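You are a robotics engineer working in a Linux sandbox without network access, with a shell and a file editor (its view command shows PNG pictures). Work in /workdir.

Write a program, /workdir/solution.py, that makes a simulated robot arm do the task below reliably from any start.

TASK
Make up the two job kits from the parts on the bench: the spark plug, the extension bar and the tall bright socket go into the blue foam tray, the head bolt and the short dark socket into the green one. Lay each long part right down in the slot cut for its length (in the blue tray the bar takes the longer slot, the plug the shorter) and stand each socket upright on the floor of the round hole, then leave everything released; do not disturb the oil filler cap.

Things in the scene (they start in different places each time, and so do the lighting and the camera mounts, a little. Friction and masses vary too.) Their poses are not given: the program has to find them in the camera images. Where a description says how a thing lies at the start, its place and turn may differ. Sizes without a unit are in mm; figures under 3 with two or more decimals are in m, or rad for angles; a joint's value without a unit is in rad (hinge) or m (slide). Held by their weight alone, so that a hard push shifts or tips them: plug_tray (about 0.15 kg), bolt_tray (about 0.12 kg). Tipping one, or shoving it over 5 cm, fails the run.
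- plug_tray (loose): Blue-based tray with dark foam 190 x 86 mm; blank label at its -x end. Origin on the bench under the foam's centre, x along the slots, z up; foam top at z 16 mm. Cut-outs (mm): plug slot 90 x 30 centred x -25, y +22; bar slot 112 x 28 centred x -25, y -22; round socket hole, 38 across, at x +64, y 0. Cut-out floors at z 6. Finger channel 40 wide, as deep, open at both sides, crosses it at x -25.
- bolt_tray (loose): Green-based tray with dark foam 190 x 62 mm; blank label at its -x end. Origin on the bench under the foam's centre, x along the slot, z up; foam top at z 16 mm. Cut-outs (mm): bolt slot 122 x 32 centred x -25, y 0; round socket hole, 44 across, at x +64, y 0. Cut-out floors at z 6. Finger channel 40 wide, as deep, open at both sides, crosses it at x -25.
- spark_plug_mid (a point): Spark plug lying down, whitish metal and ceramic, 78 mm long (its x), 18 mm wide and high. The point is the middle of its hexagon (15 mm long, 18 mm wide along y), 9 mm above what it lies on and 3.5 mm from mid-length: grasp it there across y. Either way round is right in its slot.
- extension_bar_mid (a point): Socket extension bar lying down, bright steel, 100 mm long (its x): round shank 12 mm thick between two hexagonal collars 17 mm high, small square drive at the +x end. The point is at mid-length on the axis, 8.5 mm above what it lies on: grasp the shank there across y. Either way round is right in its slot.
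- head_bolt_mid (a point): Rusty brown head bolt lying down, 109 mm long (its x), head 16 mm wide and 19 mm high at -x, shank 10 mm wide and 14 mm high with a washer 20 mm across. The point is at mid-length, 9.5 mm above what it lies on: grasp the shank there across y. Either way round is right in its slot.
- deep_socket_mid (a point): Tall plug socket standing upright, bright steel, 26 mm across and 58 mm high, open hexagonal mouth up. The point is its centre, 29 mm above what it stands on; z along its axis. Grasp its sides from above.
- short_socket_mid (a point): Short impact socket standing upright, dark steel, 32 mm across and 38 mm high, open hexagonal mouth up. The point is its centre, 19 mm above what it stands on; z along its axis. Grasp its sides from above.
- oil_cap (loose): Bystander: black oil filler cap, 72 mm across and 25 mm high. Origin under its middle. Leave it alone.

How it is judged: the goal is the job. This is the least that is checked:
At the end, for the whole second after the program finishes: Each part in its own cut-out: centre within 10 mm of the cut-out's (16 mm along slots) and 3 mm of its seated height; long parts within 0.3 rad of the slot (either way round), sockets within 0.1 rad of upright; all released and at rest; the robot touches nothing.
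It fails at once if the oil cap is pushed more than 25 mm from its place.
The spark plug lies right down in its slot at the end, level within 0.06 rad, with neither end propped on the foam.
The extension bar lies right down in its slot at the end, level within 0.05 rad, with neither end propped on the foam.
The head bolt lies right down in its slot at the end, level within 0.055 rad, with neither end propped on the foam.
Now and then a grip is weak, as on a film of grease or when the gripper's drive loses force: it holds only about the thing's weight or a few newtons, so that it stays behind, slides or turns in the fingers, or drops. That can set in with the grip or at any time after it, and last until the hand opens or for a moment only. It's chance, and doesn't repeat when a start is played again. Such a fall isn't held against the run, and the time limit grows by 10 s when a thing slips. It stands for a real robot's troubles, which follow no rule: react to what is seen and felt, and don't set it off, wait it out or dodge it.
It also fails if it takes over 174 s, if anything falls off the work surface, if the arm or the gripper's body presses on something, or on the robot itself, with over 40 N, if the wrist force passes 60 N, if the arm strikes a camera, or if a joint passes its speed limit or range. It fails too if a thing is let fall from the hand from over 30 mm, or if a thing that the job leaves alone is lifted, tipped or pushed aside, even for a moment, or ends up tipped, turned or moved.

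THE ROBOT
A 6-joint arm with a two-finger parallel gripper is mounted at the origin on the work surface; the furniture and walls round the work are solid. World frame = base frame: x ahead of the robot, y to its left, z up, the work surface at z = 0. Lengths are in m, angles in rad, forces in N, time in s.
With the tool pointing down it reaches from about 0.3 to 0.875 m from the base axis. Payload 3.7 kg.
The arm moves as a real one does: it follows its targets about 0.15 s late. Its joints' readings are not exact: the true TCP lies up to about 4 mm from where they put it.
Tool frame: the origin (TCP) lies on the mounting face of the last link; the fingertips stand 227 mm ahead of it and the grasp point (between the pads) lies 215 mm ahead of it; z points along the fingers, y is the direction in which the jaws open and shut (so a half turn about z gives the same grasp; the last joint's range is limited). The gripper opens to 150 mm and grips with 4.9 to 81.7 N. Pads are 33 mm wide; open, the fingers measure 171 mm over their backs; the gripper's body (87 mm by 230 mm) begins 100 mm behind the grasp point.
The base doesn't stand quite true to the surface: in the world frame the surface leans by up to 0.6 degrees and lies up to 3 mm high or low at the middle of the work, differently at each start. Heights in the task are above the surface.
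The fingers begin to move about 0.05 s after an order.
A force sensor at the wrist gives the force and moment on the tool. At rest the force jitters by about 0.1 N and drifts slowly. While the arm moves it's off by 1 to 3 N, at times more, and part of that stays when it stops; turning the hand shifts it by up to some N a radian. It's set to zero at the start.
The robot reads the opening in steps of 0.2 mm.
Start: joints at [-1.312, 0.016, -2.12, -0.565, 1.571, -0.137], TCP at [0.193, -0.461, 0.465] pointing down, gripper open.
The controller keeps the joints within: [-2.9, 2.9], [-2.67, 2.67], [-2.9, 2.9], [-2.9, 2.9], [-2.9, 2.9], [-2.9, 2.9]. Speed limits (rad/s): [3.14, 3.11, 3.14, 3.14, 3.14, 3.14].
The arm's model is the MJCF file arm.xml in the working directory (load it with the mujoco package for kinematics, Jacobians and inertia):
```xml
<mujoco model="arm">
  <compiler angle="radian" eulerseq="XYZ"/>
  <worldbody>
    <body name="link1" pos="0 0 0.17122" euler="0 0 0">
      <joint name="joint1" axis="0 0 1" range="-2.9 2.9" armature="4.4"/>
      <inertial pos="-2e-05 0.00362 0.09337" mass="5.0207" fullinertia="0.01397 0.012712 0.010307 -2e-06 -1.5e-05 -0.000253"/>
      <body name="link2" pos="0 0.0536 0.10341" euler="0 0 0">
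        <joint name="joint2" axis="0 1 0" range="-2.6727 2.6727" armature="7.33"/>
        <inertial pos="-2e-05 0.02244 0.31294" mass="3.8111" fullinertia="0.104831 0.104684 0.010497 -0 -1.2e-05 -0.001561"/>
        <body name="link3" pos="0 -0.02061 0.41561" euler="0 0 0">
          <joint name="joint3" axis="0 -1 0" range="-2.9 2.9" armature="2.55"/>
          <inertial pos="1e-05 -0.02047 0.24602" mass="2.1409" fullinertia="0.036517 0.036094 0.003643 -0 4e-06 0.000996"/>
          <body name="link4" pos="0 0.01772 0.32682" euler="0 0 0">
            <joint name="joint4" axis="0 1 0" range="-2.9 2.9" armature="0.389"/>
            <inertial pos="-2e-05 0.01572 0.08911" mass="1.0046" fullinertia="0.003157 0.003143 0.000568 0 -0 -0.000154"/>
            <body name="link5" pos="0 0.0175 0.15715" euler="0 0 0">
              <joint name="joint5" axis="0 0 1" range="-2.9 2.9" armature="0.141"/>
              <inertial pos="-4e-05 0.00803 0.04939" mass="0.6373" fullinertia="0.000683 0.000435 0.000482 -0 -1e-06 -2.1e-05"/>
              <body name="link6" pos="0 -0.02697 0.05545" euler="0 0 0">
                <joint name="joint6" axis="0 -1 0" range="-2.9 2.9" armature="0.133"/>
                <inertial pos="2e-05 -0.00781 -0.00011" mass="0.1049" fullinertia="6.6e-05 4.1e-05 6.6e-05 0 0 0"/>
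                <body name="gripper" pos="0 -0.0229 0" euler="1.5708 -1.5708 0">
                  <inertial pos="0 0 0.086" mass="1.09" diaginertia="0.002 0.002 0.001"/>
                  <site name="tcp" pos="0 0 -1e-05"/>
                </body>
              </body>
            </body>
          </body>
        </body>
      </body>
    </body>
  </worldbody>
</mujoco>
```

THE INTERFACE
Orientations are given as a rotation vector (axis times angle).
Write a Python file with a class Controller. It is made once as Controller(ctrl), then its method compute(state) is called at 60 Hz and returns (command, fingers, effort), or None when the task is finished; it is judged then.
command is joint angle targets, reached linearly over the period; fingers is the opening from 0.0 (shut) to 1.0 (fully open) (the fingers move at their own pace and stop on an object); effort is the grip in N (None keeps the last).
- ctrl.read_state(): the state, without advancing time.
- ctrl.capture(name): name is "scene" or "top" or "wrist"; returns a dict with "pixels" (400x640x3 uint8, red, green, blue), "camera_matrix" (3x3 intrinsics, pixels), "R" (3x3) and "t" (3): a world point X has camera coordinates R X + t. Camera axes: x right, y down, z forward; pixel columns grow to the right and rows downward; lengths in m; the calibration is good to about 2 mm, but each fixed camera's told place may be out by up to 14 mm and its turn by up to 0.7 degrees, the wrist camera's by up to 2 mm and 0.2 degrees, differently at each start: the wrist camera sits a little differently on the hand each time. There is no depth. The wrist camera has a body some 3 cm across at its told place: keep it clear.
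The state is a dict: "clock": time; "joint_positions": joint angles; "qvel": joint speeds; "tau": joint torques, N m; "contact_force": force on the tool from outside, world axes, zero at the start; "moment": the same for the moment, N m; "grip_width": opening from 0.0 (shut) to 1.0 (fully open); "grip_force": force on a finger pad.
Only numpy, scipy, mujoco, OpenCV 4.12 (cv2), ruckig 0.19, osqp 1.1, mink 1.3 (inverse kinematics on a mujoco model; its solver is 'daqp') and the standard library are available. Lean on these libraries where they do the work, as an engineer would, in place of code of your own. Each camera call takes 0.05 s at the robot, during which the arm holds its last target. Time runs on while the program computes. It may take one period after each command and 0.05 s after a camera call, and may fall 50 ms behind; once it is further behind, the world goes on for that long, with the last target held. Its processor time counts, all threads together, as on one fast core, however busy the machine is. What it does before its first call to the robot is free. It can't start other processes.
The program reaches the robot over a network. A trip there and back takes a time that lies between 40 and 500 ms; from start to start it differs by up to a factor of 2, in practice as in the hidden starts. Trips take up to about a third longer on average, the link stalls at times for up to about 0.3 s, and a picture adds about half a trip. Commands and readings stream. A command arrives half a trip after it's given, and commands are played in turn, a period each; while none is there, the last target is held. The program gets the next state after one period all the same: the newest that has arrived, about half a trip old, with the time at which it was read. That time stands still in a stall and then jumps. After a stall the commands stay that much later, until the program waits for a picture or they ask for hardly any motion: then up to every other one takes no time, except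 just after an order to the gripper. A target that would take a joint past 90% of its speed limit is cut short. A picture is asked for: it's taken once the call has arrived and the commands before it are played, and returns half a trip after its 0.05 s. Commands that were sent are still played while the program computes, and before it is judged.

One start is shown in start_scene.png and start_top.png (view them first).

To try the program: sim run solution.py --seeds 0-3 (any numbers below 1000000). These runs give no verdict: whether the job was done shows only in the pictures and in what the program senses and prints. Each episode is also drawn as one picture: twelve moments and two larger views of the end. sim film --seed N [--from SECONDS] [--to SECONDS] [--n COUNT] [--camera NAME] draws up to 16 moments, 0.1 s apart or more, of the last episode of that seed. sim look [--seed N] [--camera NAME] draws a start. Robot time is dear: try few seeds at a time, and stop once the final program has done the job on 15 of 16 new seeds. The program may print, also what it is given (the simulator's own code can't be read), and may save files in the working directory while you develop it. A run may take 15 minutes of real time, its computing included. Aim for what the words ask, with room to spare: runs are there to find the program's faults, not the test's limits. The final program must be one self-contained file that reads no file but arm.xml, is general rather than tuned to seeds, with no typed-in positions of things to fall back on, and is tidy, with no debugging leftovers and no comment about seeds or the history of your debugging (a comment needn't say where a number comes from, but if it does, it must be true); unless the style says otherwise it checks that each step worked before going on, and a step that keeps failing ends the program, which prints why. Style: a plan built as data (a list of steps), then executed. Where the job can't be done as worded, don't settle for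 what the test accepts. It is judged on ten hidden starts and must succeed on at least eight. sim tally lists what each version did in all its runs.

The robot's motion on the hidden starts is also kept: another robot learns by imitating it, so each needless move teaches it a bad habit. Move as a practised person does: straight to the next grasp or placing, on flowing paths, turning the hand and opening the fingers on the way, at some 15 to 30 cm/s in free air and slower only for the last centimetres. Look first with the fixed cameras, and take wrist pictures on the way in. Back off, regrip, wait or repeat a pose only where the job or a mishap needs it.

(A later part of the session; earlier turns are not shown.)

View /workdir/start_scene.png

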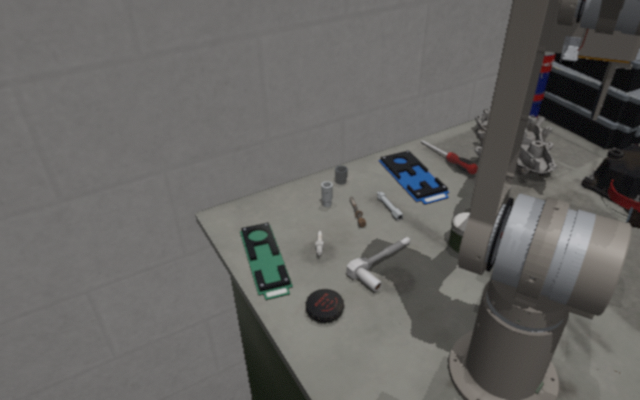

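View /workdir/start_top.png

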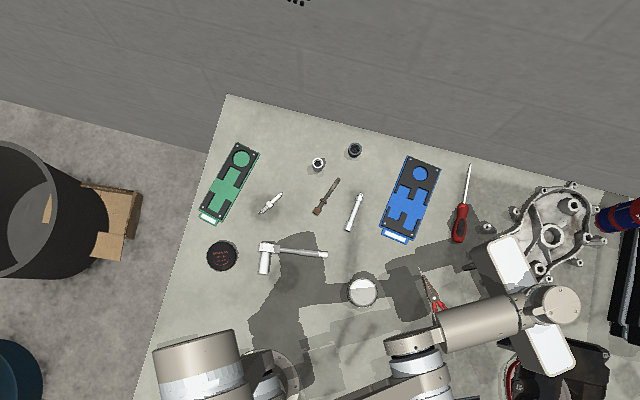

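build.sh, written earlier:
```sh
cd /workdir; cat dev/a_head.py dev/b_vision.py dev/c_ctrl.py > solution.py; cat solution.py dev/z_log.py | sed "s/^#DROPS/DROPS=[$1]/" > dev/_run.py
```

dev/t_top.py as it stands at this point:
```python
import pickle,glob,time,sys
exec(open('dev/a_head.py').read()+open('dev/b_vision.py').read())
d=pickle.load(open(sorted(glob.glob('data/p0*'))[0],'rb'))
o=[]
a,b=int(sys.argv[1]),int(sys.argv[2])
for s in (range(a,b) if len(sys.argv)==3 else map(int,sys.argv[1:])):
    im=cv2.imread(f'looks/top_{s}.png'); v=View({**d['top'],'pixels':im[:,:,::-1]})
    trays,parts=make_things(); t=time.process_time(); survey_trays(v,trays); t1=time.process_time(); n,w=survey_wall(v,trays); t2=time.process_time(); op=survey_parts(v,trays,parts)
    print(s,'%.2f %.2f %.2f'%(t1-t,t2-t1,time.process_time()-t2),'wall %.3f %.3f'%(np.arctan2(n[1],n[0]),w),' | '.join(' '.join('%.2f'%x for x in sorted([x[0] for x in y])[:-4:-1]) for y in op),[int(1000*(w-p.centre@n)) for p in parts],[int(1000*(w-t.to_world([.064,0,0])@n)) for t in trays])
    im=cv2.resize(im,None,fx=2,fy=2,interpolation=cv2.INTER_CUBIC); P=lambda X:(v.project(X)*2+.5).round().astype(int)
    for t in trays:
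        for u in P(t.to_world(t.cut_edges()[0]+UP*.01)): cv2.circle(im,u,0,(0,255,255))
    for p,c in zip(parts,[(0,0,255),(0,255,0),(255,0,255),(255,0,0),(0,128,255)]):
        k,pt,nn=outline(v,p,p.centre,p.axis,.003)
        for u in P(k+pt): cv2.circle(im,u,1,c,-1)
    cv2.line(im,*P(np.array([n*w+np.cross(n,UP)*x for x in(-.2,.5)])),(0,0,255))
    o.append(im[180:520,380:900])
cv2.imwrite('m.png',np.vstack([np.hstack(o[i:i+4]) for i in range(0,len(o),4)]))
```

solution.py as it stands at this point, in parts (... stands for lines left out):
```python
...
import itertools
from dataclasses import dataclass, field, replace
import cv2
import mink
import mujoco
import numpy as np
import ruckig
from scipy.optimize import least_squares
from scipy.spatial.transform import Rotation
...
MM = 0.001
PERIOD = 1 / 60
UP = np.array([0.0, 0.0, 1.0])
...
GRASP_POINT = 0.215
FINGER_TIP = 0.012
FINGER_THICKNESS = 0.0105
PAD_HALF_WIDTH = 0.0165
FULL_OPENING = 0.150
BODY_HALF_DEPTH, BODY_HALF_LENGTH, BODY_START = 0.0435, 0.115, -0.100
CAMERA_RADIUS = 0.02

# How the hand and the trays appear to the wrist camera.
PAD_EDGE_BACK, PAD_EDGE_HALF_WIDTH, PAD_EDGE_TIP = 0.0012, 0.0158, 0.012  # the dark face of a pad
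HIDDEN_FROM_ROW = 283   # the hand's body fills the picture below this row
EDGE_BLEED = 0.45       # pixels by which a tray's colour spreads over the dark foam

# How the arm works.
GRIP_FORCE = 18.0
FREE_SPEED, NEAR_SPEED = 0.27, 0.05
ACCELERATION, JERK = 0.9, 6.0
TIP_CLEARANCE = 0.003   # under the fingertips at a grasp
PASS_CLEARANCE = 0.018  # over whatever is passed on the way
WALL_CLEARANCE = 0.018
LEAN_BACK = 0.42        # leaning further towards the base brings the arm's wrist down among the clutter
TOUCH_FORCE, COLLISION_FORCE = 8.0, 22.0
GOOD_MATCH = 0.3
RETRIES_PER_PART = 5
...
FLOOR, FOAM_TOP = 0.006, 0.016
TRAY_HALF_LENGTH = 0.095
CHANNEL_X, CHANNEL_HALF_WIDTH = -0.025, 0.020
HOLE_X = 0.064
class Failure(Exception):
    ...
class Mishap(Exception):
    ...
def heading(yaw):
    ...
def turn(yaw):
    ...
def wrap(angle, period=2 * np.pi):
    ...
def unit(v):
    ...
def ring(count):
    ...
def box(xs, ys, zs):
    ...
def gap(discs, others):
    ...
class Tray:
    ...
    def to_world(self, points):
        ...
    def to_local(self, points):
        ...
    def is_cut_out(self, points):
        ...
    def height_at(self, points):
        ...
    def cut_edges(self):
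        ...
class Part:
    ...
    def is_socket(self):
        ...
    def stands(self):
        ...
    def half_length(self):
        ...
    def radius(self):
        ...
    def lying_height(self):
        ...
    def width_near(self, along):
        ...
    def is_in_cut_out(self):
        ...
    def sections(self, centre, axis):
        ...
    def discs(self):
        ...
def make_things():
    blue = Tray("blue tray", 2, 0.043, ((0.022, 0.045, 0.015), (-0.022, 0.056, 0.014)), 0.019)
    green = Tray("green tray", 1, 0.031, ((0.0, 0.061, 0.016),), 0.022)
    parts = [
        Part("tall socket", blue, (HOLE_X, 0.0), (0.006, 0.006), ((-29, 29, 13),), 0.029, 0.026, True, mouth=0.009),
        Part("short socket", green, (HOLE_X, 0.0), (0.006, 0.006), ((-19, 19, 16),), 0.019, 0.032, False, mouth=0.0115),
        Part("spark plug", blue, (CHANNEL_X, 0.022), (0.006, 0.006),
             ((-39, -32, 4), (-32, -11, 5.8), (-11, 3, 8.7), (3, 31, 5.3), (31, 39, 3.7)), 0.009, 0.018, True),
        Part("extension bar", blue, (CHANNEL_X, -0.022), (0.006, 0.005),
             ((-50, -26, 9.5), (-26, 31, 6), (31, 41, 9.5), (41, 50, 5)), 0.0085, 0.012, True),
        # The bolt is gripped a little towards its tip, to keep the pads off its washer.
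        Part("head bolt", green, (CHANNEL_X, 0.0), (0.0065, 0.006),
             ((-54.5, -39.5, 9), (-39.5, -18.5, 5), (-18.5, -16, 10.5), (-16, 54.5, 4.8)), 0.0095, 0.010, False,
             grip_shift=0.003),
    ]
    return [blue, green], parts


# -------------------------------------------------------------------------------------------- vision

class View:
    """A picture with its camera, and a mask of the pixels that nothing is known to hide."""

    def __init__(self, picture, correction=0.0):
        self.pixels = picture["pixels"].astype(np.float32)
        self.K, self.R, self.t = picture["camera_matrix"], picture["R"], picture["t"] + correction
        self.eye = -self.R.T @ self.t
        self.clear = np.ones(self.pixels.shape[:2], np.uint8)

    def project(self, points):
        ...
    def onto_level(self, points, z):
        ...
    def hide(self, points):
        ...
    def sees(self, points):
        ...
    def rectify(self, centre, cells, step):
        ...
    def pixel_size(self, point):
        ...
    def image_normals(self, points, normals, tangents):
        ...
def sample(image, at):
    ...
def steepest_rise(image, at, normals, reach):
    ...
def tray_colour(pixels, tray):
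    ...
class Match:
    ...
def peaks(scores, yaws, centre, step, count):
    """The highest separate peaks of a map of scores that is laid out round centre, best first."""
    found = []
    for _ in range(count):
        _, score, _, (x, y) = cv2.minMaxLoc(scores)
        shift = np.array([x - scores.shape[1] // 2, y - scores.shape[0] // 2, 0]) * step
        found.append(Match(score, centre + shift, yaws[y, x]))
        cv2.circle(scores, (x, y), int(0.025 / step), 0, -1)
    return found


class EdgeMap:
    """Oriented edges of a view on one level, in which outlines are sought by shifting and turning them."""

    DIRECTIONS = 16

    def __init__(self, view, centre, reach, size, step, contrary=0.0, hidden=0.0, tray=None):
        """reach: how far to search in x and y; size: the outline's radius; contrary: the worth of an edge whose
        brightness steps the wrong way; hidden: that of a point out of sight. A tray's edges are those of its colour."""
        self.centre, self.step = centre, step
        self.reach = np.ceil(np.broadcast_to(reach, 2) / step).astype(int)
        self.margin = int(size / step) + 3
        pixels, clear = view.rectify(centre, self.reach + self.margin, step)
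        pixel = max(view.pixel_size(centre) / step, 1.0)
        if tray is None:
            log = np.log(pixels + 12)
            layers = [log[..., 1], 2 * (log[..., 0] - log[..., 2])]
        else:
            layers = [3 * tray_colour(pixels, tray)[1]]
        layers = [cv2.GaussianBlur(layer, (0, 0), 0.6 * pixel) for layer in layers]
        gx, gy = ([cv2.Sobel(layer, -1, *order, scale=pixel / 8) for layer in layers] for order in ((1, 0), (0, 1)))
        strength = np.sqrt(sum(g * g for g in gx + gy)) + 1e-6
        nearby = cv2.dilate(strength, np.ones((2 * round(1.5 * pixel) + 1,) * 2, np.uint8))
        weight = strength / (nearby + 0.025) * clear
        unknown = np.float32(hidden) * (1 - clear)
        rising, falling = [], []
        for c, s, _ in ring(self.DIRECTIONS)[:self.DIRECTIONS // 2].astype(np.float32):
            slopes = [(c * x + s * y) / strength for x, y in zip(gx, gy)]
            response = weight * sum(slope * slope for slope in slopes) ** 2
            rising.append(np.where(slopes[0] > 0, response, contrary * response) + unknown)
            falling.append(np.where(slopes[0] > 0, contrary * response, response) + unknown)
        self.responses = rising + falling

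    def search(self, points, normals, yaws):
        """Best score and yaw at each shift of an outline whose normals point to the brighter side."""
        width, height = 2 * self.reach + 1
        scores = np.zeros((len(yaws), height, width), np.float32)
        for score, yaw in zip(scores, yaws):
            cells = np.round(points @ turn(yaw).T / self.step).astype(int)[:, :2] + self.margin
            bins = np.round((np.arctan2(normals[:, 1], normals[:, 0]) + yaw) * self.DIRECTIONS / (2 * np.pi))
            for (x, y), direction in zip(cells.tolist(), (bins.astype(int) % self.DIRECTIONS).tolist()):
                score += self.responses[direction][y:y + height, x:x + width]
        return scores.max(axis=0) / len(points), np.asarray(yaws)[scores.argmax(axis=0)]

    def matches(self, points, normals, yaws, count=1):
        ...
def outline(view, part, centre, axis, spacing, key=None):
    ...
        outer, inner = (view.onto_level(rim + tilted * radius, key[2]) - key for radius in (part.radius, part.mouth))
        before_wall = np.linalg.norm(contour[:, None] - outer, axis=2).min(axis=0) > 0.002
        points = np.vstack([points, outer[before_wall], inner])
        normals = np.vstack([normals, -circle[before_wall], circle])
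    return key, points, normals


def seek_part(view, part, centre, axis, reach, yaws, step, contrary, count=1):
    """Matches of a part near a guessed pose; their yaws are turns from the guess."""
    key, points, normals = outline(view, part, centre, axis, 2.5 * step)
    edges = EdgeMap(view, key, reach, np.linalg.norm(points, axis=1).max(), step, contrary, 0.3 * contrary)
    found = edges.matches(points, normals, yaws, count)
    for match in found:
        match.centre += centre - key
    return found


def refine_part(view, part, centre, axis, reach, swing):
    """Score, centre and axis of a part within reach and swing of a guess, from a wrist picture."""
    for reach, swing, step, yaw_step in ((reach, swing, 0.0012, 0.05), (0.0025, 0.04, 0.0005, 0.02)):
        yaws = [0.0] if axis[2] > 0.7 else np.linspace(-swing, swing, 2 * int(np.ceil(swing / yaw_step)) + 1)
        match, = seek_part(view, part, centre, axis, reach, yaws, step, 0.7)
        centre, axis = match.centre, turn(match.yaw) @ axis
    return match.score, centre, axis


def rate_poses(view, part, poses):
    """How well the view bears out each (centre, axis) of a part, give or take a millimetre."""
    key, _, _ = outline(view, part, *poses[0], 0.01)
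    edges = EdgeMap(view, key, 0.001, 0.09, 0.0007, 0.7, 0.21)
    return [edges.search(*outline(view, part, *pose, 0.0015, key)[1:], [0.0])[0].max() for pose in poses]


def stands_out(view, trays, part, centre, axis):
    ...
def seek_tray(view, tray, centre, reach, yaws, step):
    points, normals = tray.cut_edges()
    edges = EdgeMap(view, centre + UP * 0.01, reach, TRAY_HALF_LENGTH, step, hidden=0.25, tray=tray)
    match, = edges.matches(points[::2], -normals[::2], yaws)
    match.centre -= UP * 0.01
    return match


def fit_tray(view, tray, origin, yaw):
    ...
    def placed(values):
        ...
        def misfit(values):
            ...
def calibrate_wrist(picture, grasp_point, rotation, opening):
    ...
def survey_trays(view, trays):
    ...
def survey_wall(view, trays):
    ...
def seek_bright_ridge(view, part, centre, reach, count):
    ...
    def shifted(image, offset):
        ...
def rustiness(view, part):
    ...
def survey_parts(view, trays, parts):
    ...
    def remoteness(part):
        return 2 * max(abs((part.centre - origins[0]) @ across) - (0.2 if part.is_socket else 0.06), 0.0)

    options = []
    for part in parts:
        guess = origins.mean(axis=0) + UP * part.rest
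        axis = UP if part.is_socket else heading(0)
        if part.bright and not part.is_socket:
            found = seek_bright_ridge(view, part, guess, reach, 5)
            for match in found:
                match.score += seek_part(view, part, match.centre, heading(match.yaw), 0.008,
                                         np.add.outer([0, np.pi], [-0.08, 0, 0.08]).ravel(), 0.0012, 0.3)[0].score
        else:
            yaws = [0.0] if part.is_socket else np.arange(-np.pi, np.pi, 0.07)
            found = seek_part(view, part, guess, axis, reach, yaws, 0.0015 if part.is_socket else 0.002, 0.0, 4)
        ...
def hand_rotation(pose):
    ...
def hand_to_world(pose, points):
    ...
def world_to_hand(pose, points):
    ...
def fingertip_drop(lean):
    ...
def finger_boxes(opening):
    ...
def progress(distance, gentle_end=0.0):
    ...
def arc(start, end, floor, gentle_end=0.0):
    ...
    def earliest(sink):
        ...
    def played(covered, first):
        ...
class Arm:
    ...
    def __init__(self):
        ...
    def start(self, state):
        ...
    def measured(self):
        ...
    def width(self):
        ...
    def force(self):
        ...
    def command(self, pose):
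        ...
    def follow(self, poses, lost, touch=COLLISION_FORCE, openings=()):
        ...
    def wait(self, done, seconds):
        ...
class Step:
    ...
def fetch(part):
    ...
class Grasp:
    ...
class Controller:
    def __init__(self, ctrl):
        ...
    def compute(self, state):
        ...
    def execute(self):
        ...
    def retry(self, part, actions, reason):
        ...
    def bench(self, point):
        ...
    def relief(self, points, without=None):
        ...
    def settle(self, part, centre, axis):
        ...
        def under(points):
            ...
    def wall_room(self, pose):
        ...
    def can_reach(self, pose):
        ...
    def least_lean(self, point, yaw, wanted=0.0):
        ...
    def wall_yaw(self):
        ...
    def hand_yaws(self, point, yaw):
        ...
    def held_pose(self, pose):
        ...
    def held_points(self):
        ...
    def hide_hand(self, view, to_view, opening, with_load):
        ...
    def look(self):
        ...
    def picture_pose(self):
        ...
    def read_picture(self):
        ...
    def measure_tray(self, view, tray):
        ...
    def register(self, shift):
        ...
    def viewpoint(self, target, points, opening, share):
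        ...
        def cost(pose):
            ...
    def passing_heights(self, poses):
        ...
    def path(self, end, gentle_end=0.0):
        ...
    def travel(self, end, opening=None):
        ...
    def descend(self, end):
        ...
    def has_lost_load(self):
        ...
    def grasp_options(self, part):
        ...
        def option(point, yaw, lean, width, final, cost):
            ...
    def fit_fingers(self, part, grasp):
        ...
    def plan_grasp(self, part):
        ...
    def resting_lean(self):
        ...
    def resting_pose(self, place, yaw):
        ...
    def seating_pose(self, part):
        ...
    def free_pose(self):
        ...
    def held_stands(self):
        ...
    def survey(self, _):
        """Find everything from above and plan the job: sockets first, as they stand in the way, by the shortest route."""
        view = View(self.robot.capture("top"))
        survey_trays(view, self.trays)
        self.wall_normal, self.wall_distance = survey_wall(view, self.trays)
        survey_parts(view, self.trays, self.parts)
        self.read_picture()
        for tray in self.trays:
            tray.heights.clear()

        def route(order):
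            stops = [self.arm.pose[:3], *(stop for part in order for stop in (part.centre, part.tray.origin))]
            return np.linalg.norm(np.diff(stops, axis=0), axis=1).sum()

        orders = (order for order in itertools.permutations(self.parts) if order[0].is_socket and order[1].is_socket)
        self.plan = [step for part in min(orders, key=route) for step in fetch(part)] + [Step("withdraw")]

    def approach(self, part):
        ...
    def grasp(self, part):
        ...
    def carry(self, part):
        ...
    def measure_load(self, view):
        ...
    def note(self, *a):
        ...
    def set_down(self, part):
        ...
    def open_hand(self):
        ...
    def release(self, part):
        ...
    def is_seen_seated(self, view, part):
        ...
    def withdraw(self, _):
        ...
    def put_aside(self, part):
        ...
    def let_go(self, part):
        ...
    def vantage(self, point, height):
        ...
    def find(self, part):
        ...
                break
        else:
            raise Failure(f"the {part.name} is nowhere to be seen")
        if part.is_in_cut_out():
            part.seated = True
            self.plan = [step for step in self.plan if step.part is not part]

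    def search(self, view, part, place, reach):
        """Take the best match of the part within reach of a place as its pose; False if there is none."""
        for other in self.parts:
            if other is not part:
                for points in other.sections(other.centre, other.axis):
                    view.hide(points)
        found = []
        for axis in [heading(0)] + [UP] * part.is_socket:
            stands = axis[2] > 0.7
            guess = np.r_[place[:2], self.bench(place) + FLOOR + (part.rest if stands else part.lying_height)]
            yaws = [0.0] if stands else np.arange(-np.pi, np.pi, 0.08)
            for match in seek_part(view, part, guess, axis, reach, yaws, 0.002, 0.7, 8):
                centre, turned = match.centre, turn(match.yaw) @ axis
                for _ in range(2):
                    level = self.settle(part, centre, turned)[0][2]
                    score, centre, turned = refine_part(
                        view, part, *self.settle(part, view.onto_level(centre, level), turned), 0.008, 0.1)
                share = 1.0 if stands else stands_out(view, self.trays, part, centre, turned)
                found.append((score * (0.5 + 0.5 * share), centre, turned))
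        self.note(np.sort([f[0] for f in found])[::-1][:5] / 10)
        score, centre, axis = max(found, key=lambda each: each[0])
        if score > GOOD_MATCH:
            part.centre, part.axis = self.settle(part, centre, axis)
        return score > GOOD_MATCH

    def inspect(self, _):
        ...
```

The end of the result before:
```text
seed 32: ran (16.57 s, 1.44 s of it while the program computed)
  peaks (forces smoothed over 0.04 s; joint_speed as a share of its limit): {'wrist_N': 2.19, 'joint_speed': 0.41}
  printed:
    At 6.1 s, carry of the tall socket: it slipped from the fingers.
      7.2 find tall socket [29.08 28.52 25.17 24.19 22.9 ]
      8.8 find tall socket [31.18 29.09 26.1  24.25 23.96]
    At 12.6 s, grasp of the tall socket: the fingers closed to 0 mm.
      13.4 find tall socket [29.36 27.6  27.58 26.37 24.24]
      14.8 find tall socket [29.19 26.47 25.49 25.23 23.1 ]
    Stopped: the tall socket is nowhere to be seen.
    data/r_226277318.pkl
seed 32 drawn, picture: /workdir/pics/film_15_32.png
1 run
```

```bash
cd /workdir; cat > dev/full.py <<'E'
import pickle,glob,sys,os
exec(open('solution.py').read())
f=sys.argv[1] if sys.argv[1]!='-' else max(glob.glob('data/r_*'),key=os.path.getmtime)
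d=pickle.load(open(f,'rb')); trays,parts=make_things(); PN={p.name:p for p in parts}
o=[]
for i in map(int,sys.argv[2:]):
    c=d['pics'][i]; v=View(c,d['corr']); im=cv2.resize(c['pixels'][:300,:,::-1],None,fx=1.5,fy=1.5,interpolation=cv2.INTER_CUBIC); P=lambda X:(v.project(X)*1.5+.25).round().astype(int)
    fs=sorted([x for x in d['fits'] if x[0]==i],key=lambda x:-x[2][0])[:1]
    for _,n,(sc,ce,ax),c0,a0 in fs:
        k,pt,nn=outline(v,PN[n],ce,ax,.004)
        for u in P(k+pt): cv2.circle(im,u,1,(0,0,255),-1)
    cv2.putText(im,f"{i} {c['st']['clock']:.1f} {c['step']}",(3,18),0,.6,(0,0,255),2);o.append(im)
if len(o)%2:o.append(o[0]*0)
cv2.imwrite('m.png',np.vstack([np.hstack(o[i:i+2]) for i in range(0,len(o),2)]))
E
python dev/full.py - 3 4 5 6; sim film --seed 32 --from 5.2 --to 7.5 --n 12 --camera wrist
```

View /workdir/m.png

```text
picture: /workdir/pics/part_1_32.png
```

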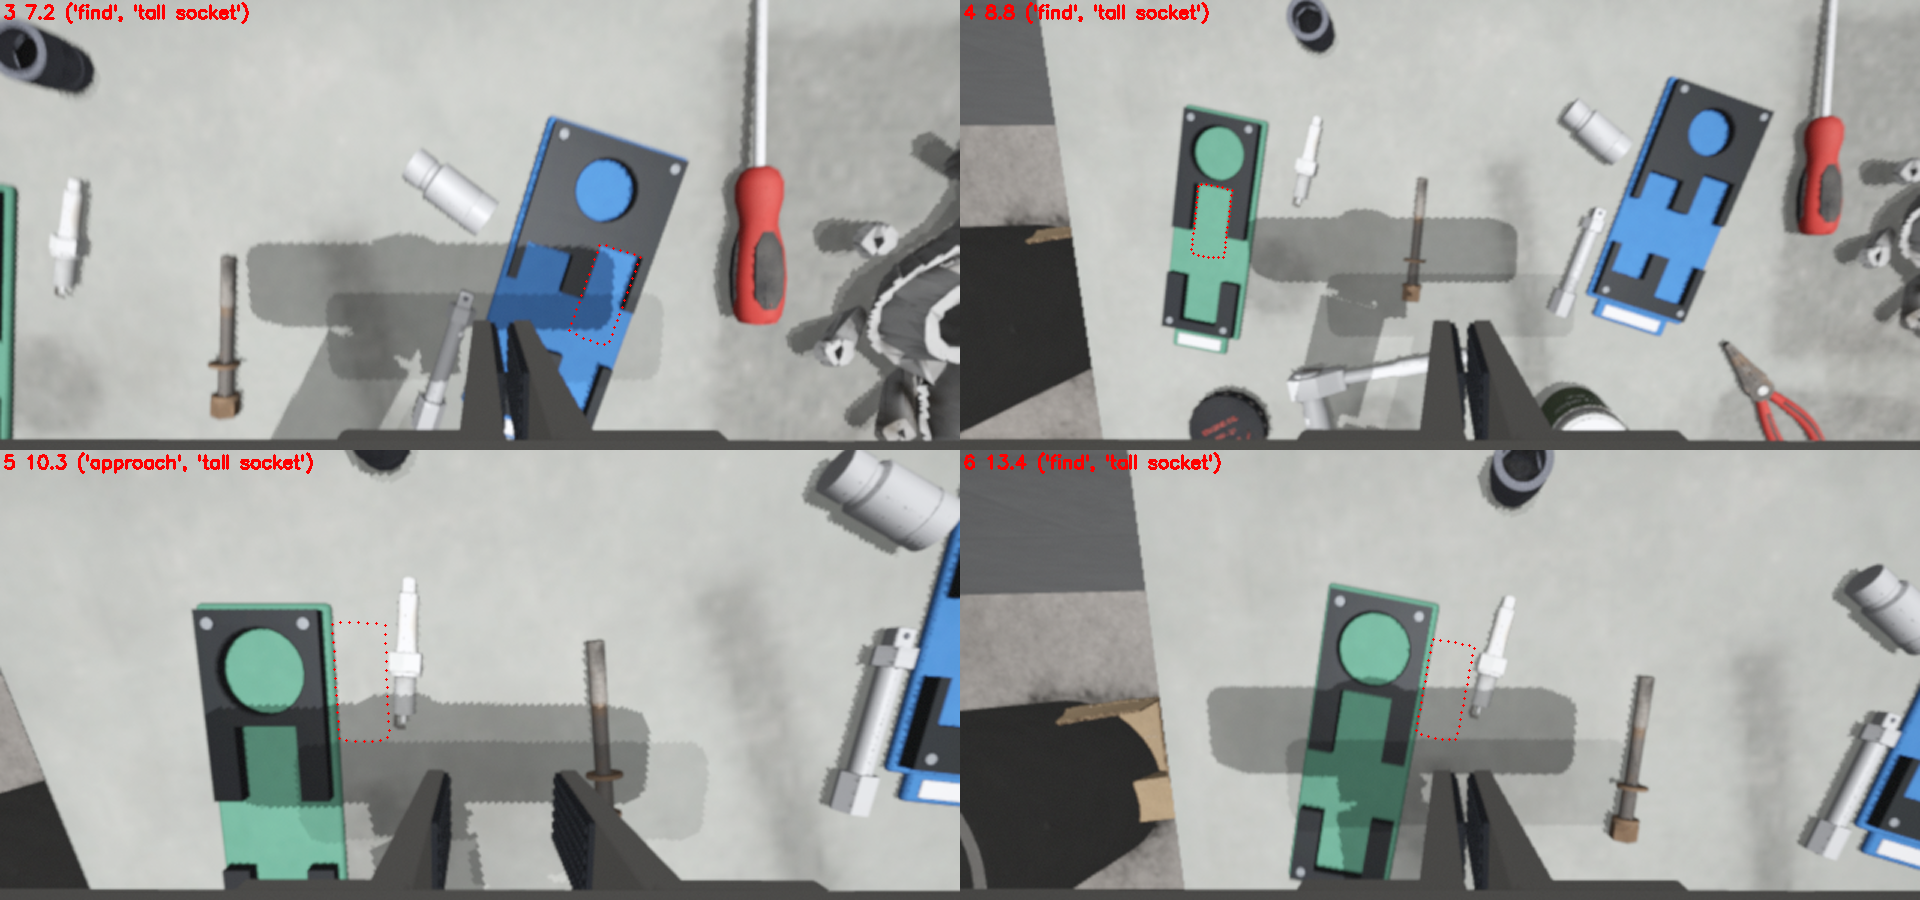

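```bash
cd /workdir; python - <<'E'
import pickle,glob,numpy as np,cv2
o=[]
for f,i in (('226277318',3),('226047367',14),('226044051',11),('226044552',8),('225916922',14)):
    c=pickle.load(open(f'data/r_{f}.pkl','rb'))['pics'][i]; im=c['pixels'][:290].astype(np.float32); L=np.log(cv2.GaussianBlur(im,(0,0),.7)+12)
    a=L[...,0]-L[...,2]; b=L[...,1]-(L[...,0]+L[...,2])/2
    g=lambda x,k:cv2.cvtColor(np.clip(128+(x-np.median(x))*k,0,255).astype(np.uint8),cv2.COLOR_GRAY2BGR)
    o.append(np.hstack([c['pixels'][:290,:,::-1],g(a,1200),g(b,2500)]))
cv2.imwrite('m.png',np.vstack(o))
exec(open('solution.py').read())
d=pickle.load(open('data/r_226277318.pkl','rb')); v=View(d['pics'][3],d['corr'])
def bp(u,z):
    r=v.R.T@np.linalg.solve(v.K,[*u,1]); return v.eye+r*(z-v.eye[2])/r[2]
A,B=bp((413/1.5,163/1.5),.013),bp((487/1.5,218/1.5),.013); m=(A+B)/2; e=unit(B-A); f=np.cross(UP,e); r=.0001
H=v.K@np.c_[v.R@e*r,-v.R@f*r,v.R@(m-e*.045+f*.025)+v.t]
im=cv2.warpPerspective(d['pics'][3]['pixels'][:,:,::-1],H,(900,500),flags=cv2.INTER_CUBIC|cv2.WARP_INVERSE_MAP)
for x in range(50,900,100): cv2.line(im,(x,0),(x,30),(0,0,255)); cv2.putText(im,str((x-450)//10),(x,45),0,.5,(0,0,255))
cv2.imwrite('m2.png',im)
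E
```

View /workdir/m.png

View /workdir/m2.png

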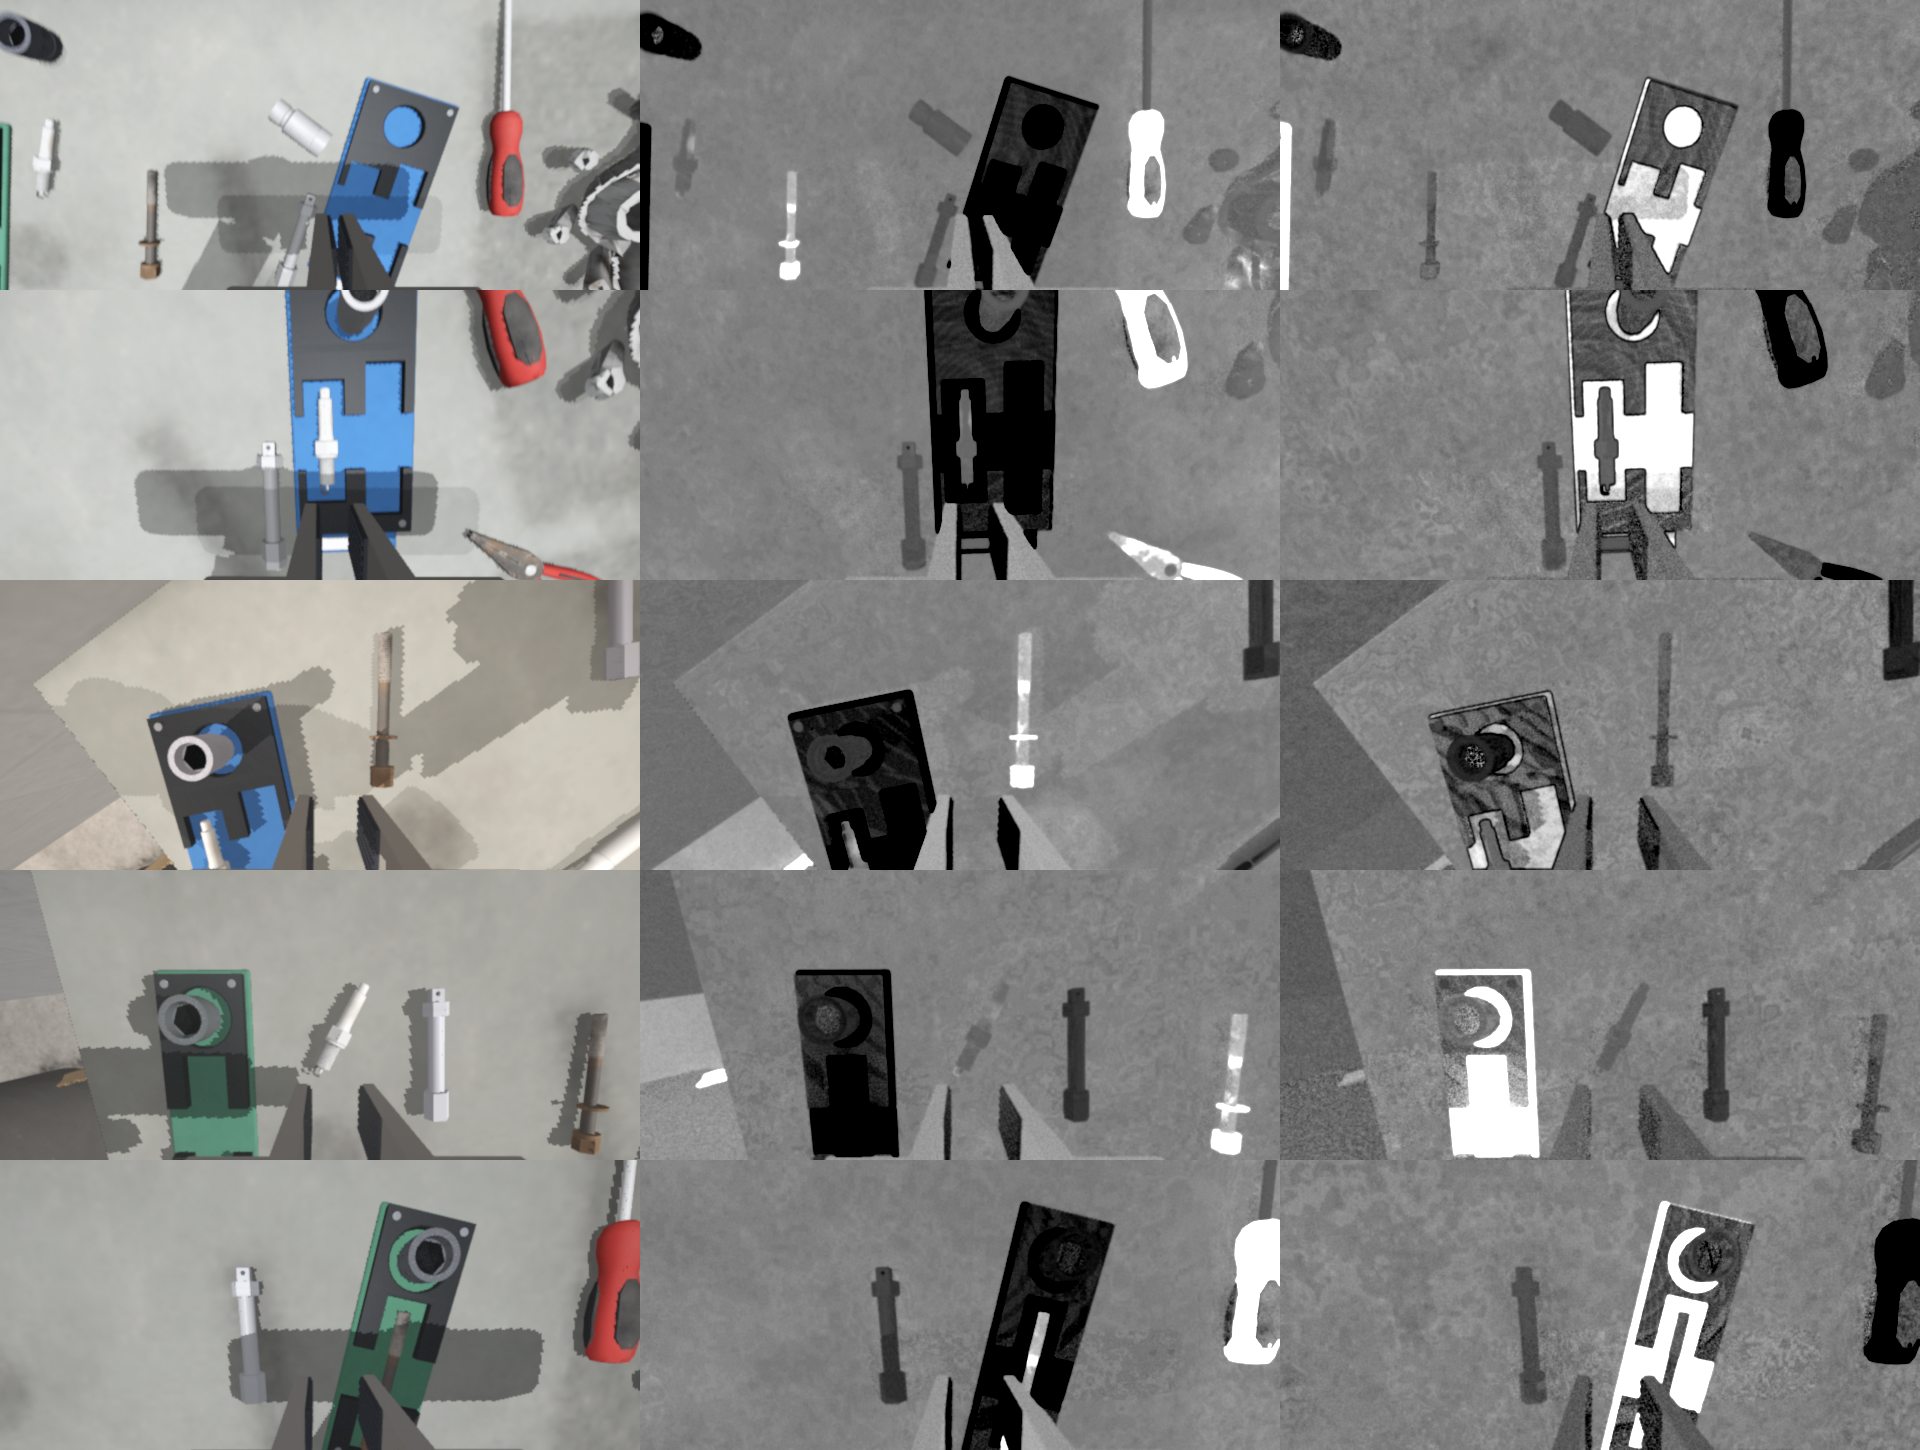

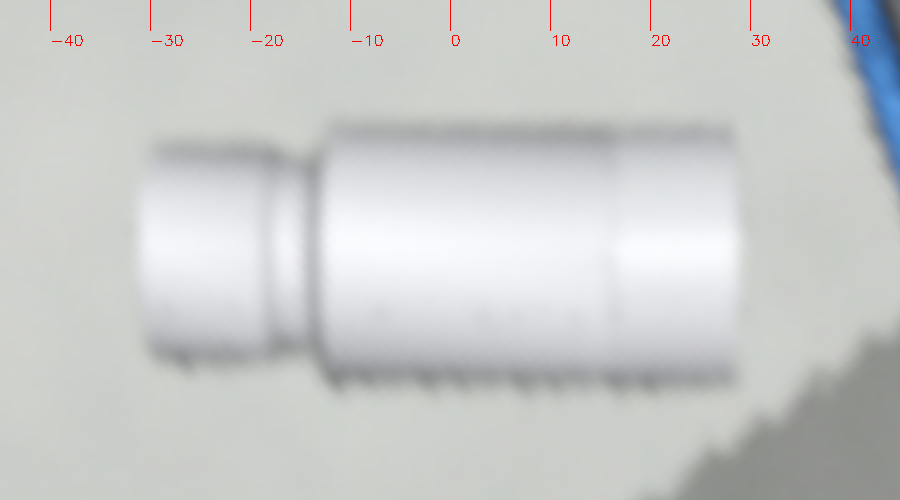

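```bash
cd /workdir; python - <<'E'
s=open('dev/b_vision.py').read()
a=s.index("class EdgeMap:"); b=s.index("    def search(self")
s=s[:a]+'''def edge_responses(layers, pixel, contrary):
    """For each of DIRECTIONS normals, how much of an edge lies across it at each cell, from 0 to 1.

    pixel is a pixel's size in cells; contrary is the worth of an edge at which the first layer falls."""
    layers = [cv2.GaussianBlur(layer, (0, 0), 0.6 * pixel) for layer in layers]
    gx, gy = ([cv2.Sobel(layer, -1, *order, scale=pixel / 8) for layer in layers] for order in ((1, 0), (0, 1)))
    strength = np.sqrt(sum(g * g for g in gx + gy)) + 1e-6
    weight = strength / (cv2.dilate(strength, np.ones((2 * round(1.5 * pixel) + 1,) * 2, np.uint8)) + 0.025)
    rising, falling = [], []
    for c, s, _ in ring(DIRECTIONS)[:DIRECTIONS // 2].astype(np.float32):
        slopes = [(c * x + s * y) / strength for x, y in zip(gx, gy)]
        response = weight * sum(slope * slope for slope in slopes) ** 2
        rising.append(np.where(slopes[0] > 0, response, contrary * response))
        falling.append((1 + contrary) * response - rising[-1])
    return np.array(rising + falling)


def tray_edges(tray):
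    """The cue for a tray: its colour against the foam."""
    return lambda pixels, pixel: edge_responses([3 * tray_colour(pixels, tray)[1]], pixel, 0.0)


def far_edges(pixels, pixel):
    """The cue for a part in the top picture: brightness."""
    log = np.log(pixels + 12)
    return edge_responses([log[..., 1], 2 * (log[..., 0] - log[..., 2])], pixel, 0.0)


def near_edges(part):
    """The cue for a part in a wrist picture: mostly hue, which shadows leave alone. Every part is less green
    than the bench and the trays' floors."""
    def cue(pixels, pixel):
        red, green, blue = cv2.split(np.log(pixels + 12))
        greenness = (green - (red + blue) / 2) * (-1 if part.bright else 1)
        hue = edge_responses([GB * greenness, GA * (red - blue)], pixel, CH)
        shade = edge_responses([green], pixel, 0.7)
        return WH * hue + (1 - WH) * shade
    return cue
GB,GA,CH,WH=14,6,.5,.6


class EdgeMap:
    """Oriented edges of a view on one level, in which outlines are sought by shifting and turning them."""

    def __init__(self, view, cue, centre, reach, size, step):
        """reach: how far to search in x and y; size: the outline's radius; step: a cell's size."""
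        self.centre, self.step = centre, step
        self.reach = np.ceil(np.broadcast_to(reach, 2) / step).astype(int)
        self.margin = int(size / step) + 3
        pixels, clear = view.rectify(centre, self.reach + self.margin, step)
        self.responses = cue(pixels, max(view.pixel_size(centre) / step, 1.0))
        self.responses[:, clear == 0] = view.unseen_worth

'''+s[b:]
s=s.replace("self.DIRECTIONS","DIRECTIONS").replace("self.responses[direction][y:","self.responses[direction, y:")
s=s.replace("def __init__(self, picture, correction=0.0):","def __init__(self, picture, correction=0.0, unseen_worth=0.25):").replace("        self.eye = -self.R.T @ self.t\n","        self.eye = -self.R.T @ self.t\n        self.unseen_worth = unseen_worth  # the score of an outline's point that is out of sight\n")
s=s.replace("def seek_part(view, part, centre, axis, reach, yaws, step, contrary, count=1):","def seek_part(view, cue, part, centre, axis, reach, yaws, step, count=1):")
s=s.replace("EdgeMap(view, key, reach, np.linalg.norm(points, axis=1).max(), step, contrary, 0.3 * contrary)","EdgeMap(view, cue, key, reach, np.linalg.norm(points, axis=1).max(), step)")
s=s.replace("seek_part(view, part, centre, axis, reach, yaws, step, 0.7)","seek_part(view, near_edges(part), part, centre, axis, reach, yaws, step)")
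s=s.replace("EdgeMap(view, key, 0.001, 0.09, 0.0007, 0.7, 0.21)","EdgeMap(view, near_edges(part), key, 0.0008, part.half_length + 0.045, 0.0008)")
s=s.replace("EdgeMap(view, centre + UP * 0.01, reach, TRAY_HALF_LENGTH, step, hidden=0.25, tray=tray)","EdgeMap(view, tray_edges(tray), centre + UP * 0.01, reach, TRAY_HALF_LENGTH, step)")
s=s.replace("""seek_part(view, part, match.centre, heading(match.yaw), 0.008,
                                         np.add.outer([0, np.pi], [-0.08, 0, 0.08]).ravel(), 0.0012, 0.3)""","""seek_part(view, far_edges, part, match.centre, heading(match.yaw), 0.008,
                                         np.add.outer([0, np.pi], [-0.08, 0, 0.08]).ravel(), 0.0012)""")
s=s.replace("seek_part(view, part, guess, axis, reach, yaws, 0.0015 if part.is_socket else 0.002, 0.0, 4)","seek_part(view, far_edges, part, guess, axis, reach, yaws, 0.0015 if part.is_socket else 0.002, 4)")
s=s.replace("yaws = [0.0] if axis[2] > 0.7 else","yaws = [0.0] if part.is_socket and axis[2] > 0.7 else")
open('dev/b_vision.py','w').write(s)
s=open('dev/a_head.py').read()
s=s.replace("((-29, 29, 13),)","((-29, -17, 11), (-17, -12.5, 9.5), (-12.5, 29, 13))").replace("EDGE_BLEED =","DIRECTIONS = 16         # into which edge normals are sorted\nEDGE_BLEED =")
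open('dev/a_head.py','w').write(s)
s=open('dev/c_ctrl.py').read()
s=s.replace("seek_part(view, part, guess, axis, reach, yaws, 0.002, 0.7, 8)","seek_part(view, near_edges(part), part, guess, axis, reach, yaws, 0.002, 8)").replace('View(self.robot.capture("top"))','View(self.robot.capture("top"), unseen_worth=0.0)')
open('dev/c_ctrl.py','w').write(s)
E
sed -i "s/'pixels':im\[:,:,::-1\]})/'pixels':im[:,:,::-1]},unseen_worth=0)/" dev/t_top.py
sh dev/build.sh; cat > dev/bench.py <<'E'
import pickle,glob,sys,os,time
exec(open('solution.py').read())
np.set_printoptions(precision=2,suppress=True,linewidth=200)
trays,parts=make_things(); PN={p.name:p for p in parts}
cases=[]
for f in '225916922 226044552 226048546 226044051 226047367'.split():
    d=pickle.load(open(f'data/r_{f}.pkl','rb'))
    for i,c in enumerate(d['pics']):
        fs=[x for x in d['fits'] if x[0]==i]
        if not fs: continue
        _,n,(sc,ce,ax),c0,a0=max(fs,key=lambda x:x[2][0])
        if c['step'][0]=='carry': ce,ax=c0,a0
        v=View(c,d['corr']); Rm=c['R'].T@d['mount']['R']; pt=c['R'].T@(d['mount']['t']-c['t']); v.clear[283:]=0
        for b in finger_boxes(c['opening'] or c['st']['grip_width']*.15): v.hide(b@Rm.T+pt)
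        cases.append((c['step'][0],v,PN[n],ce,ax))
for GB,GA,CH,WH in ((14,6,.5,0),(14,6,.5,.6),(14,6,.5,.8),(8,4,.5,.6),(22,8,.5,.65),(14,6,.2,.6),(14,3,.5,.6)):
    R={}; t0=time.process_time()
    for st,v,p,ce,ax in cases:
        s,c,a=refine_part(v,p,ce,ax,.002,.05)
        alt=[0]
        if not p.is_socket:
            alt=rate_poses(v,p,[(c,a)]+[(c+dd*a,a) for dd in(-.012,-.008,-.005,.005,.008,.012)])
            alt=[s-(alt[0]-max(alt[1:])),refine_part(v,p,ce,-ax,.012,.1)[0]]
        else: alt=[refine_part(v,p,c+.008*w,a,.0005,0)[0] for w in ring(4)]
        R.setdefault((st,p.name),[]).append((s,s-max(alt),np.linalg.norm(c-ce)*1000))
    print(GB,GA,CH,WH,time.process_time()-t0)
    for st in('approach','carry','release'): print('   ',st[:5],' | '.join('%s %.2f %.2f %.1f'%(p.name[:5],np.min(x:=np.array(R[st,p.name]),0)[0],x.min(0)[1],x.max(0)[2]) for p in parts))
E
python dev/bench.py
```

```text
14 6 0.5 0 2.365116299
    appro tall  0.52 0.29 0.5 | short 0.46 0.22 0.5 | spark 0.38 0.04 0.3 | exten 0.31 0.02 0.9 | head  0.47 0.12 1.1
    carry tall  0.39 0.12 1.3 | short 0.41 0.12 1.0 | spark 0.32 0.01 1.0 | exten 0.35 0.06 1.1 | head  0.32 0.00 1.4
    relea tall  0.52 0.21 0.5 | short 0.44 0.11 0.5 | spark 0.49 0.06 0.7 | exten 0.52 0.07 0.0 | head  0.31 0.01 0.9
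14 6 0.5 0.6 2.5137267240000005
    appro tall  0.45 0.21 0.7 | short 0.39 0.12 0.2 | spark 0.41 0.08 0.7 | exten 0.46 0.10 0.5 | head  0.47 0.12 1.1
    carry tall  0.31 0.09 1.3 | short 0.33 0.06 1.0 | spark 0.34 0.02 0.9 | exten 0.32 0.03 0.8 | head  0.32 0.02 1.1
    relea tall  0.33 0.09 0.7 | short 0.32 0.07 0.5 | spark 0.48 0.10 0.0 | exten 0.44 0.06 0.7 | head  0.44 0.05 0.5
14 6 0.5 0.8 2.437325255
    appro tall  0.41 0.19 0.7 | short 0.36 0.08 0.2 | spark 0.44 0.09 0.9 | exten 0.52 0.11 0.7 | head  0.44 0.11 0.7
    carry tall  0.26 0.04 1.3 | short 0.29 0.03 1.4 | spark 0.34 0.01 1.5 | exten 0.32 0.01 1.1 | head  0.32 0.02 0.9
    relea tall  0.31 0.10 1.3 | short 0.29 0.05 1.8 | spark 0.45 0.09 0.5 | exten 0.40 0.05 0.7 | head  0.45 0.05 0.5
8 4 0.5 0.6 2.4278531880000003
    appro tall  0.43 0.20 0.7 | short 0.37 0.12 0.2 | spark 0.37 0.07 0.7 | exten 0.43 0.09 0.5 | head  0.45 0.12 1.1
    carry tall  0.30 0.08 1.3 | short 0.32 0.06 1.0 | spark 0.32 0.02 0.9 | exten 0.32 0.03 0.8 | head  0.31 0.02 1.1
    relea tall  0.32 0.08 0.7 | short 0.31 0.07 0.5 | spark 0.48 0.10 0.0 | exten 0.44 0.06 0.7 | head  0.44 0.05 0.5
22 8 0.5 0.65 2.3770428080000006
    appro tall  0.45 0.21 0.7 | short 0.39 0.11 0.2 | spark 0.44 0.09 0.9 | exten 0.49 0.10 0.5 | head  0.48 0.12 1.1
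    carry tall  0.31 0.08 1.3 | short 0.32 0.05 1.0 | spark 0.35 0.01 0.9 | exten 0.32 0.03 0.7 | head  0.32 0.01 1.1
    relea tall  0.32 0.10 1.3 | short 0.32 0.07 0.5 | spark 0.48 0.09 0.0 | exten 0.43 0.06 0.7 | head  0.45 0.05 0.5
14 6 0.2 0.6 2.107688412
    appro tall  0.43 0.21 0.7 | short 0.35 0.10 0.2 | spark 0.41 0.08 0.7 | exten 0.46 0.10 0.5 | head  0.47 0.12 1.1
    carry tall  0.29 0.07 1.3 | short 0.30 0.06 1.0 | spark 0.34 0.01 1.5 | exten 0.31 0.03 1.1 | head  0.32 0.02 1.1
    relea tall  0.31 0.09 1.3 | short 0.30 0.07 0.5 | spark 0.39 0.07 0.5 | exten 0.36 0.05 0.5 | head  0.44 0.05 0.5
14 3 0.5 0.6 2.1885627240000005
    appro tall  0.42 0.20 0.7 | short 0.35 0.10 0.2 | spark 0.41 0.08 0.7 | exten 0.44 0.07 0.5 | head  0.45 0.11 0.5
    carry tall  0.30 0.09 1.3 | short 0.31 0.06 1.0 | spark 0.33 0.02 0.9 | exten 0.32 0.03 0.8 | head  0.31 0.01 1.1
    relea tall  0.31 0.09 1.3 | short 0.32 0.08 0.2 | spark 0.48 0.09 0.0 | exten 0.44 0.06 0.7 | head  0.44 0.05 0.5
```

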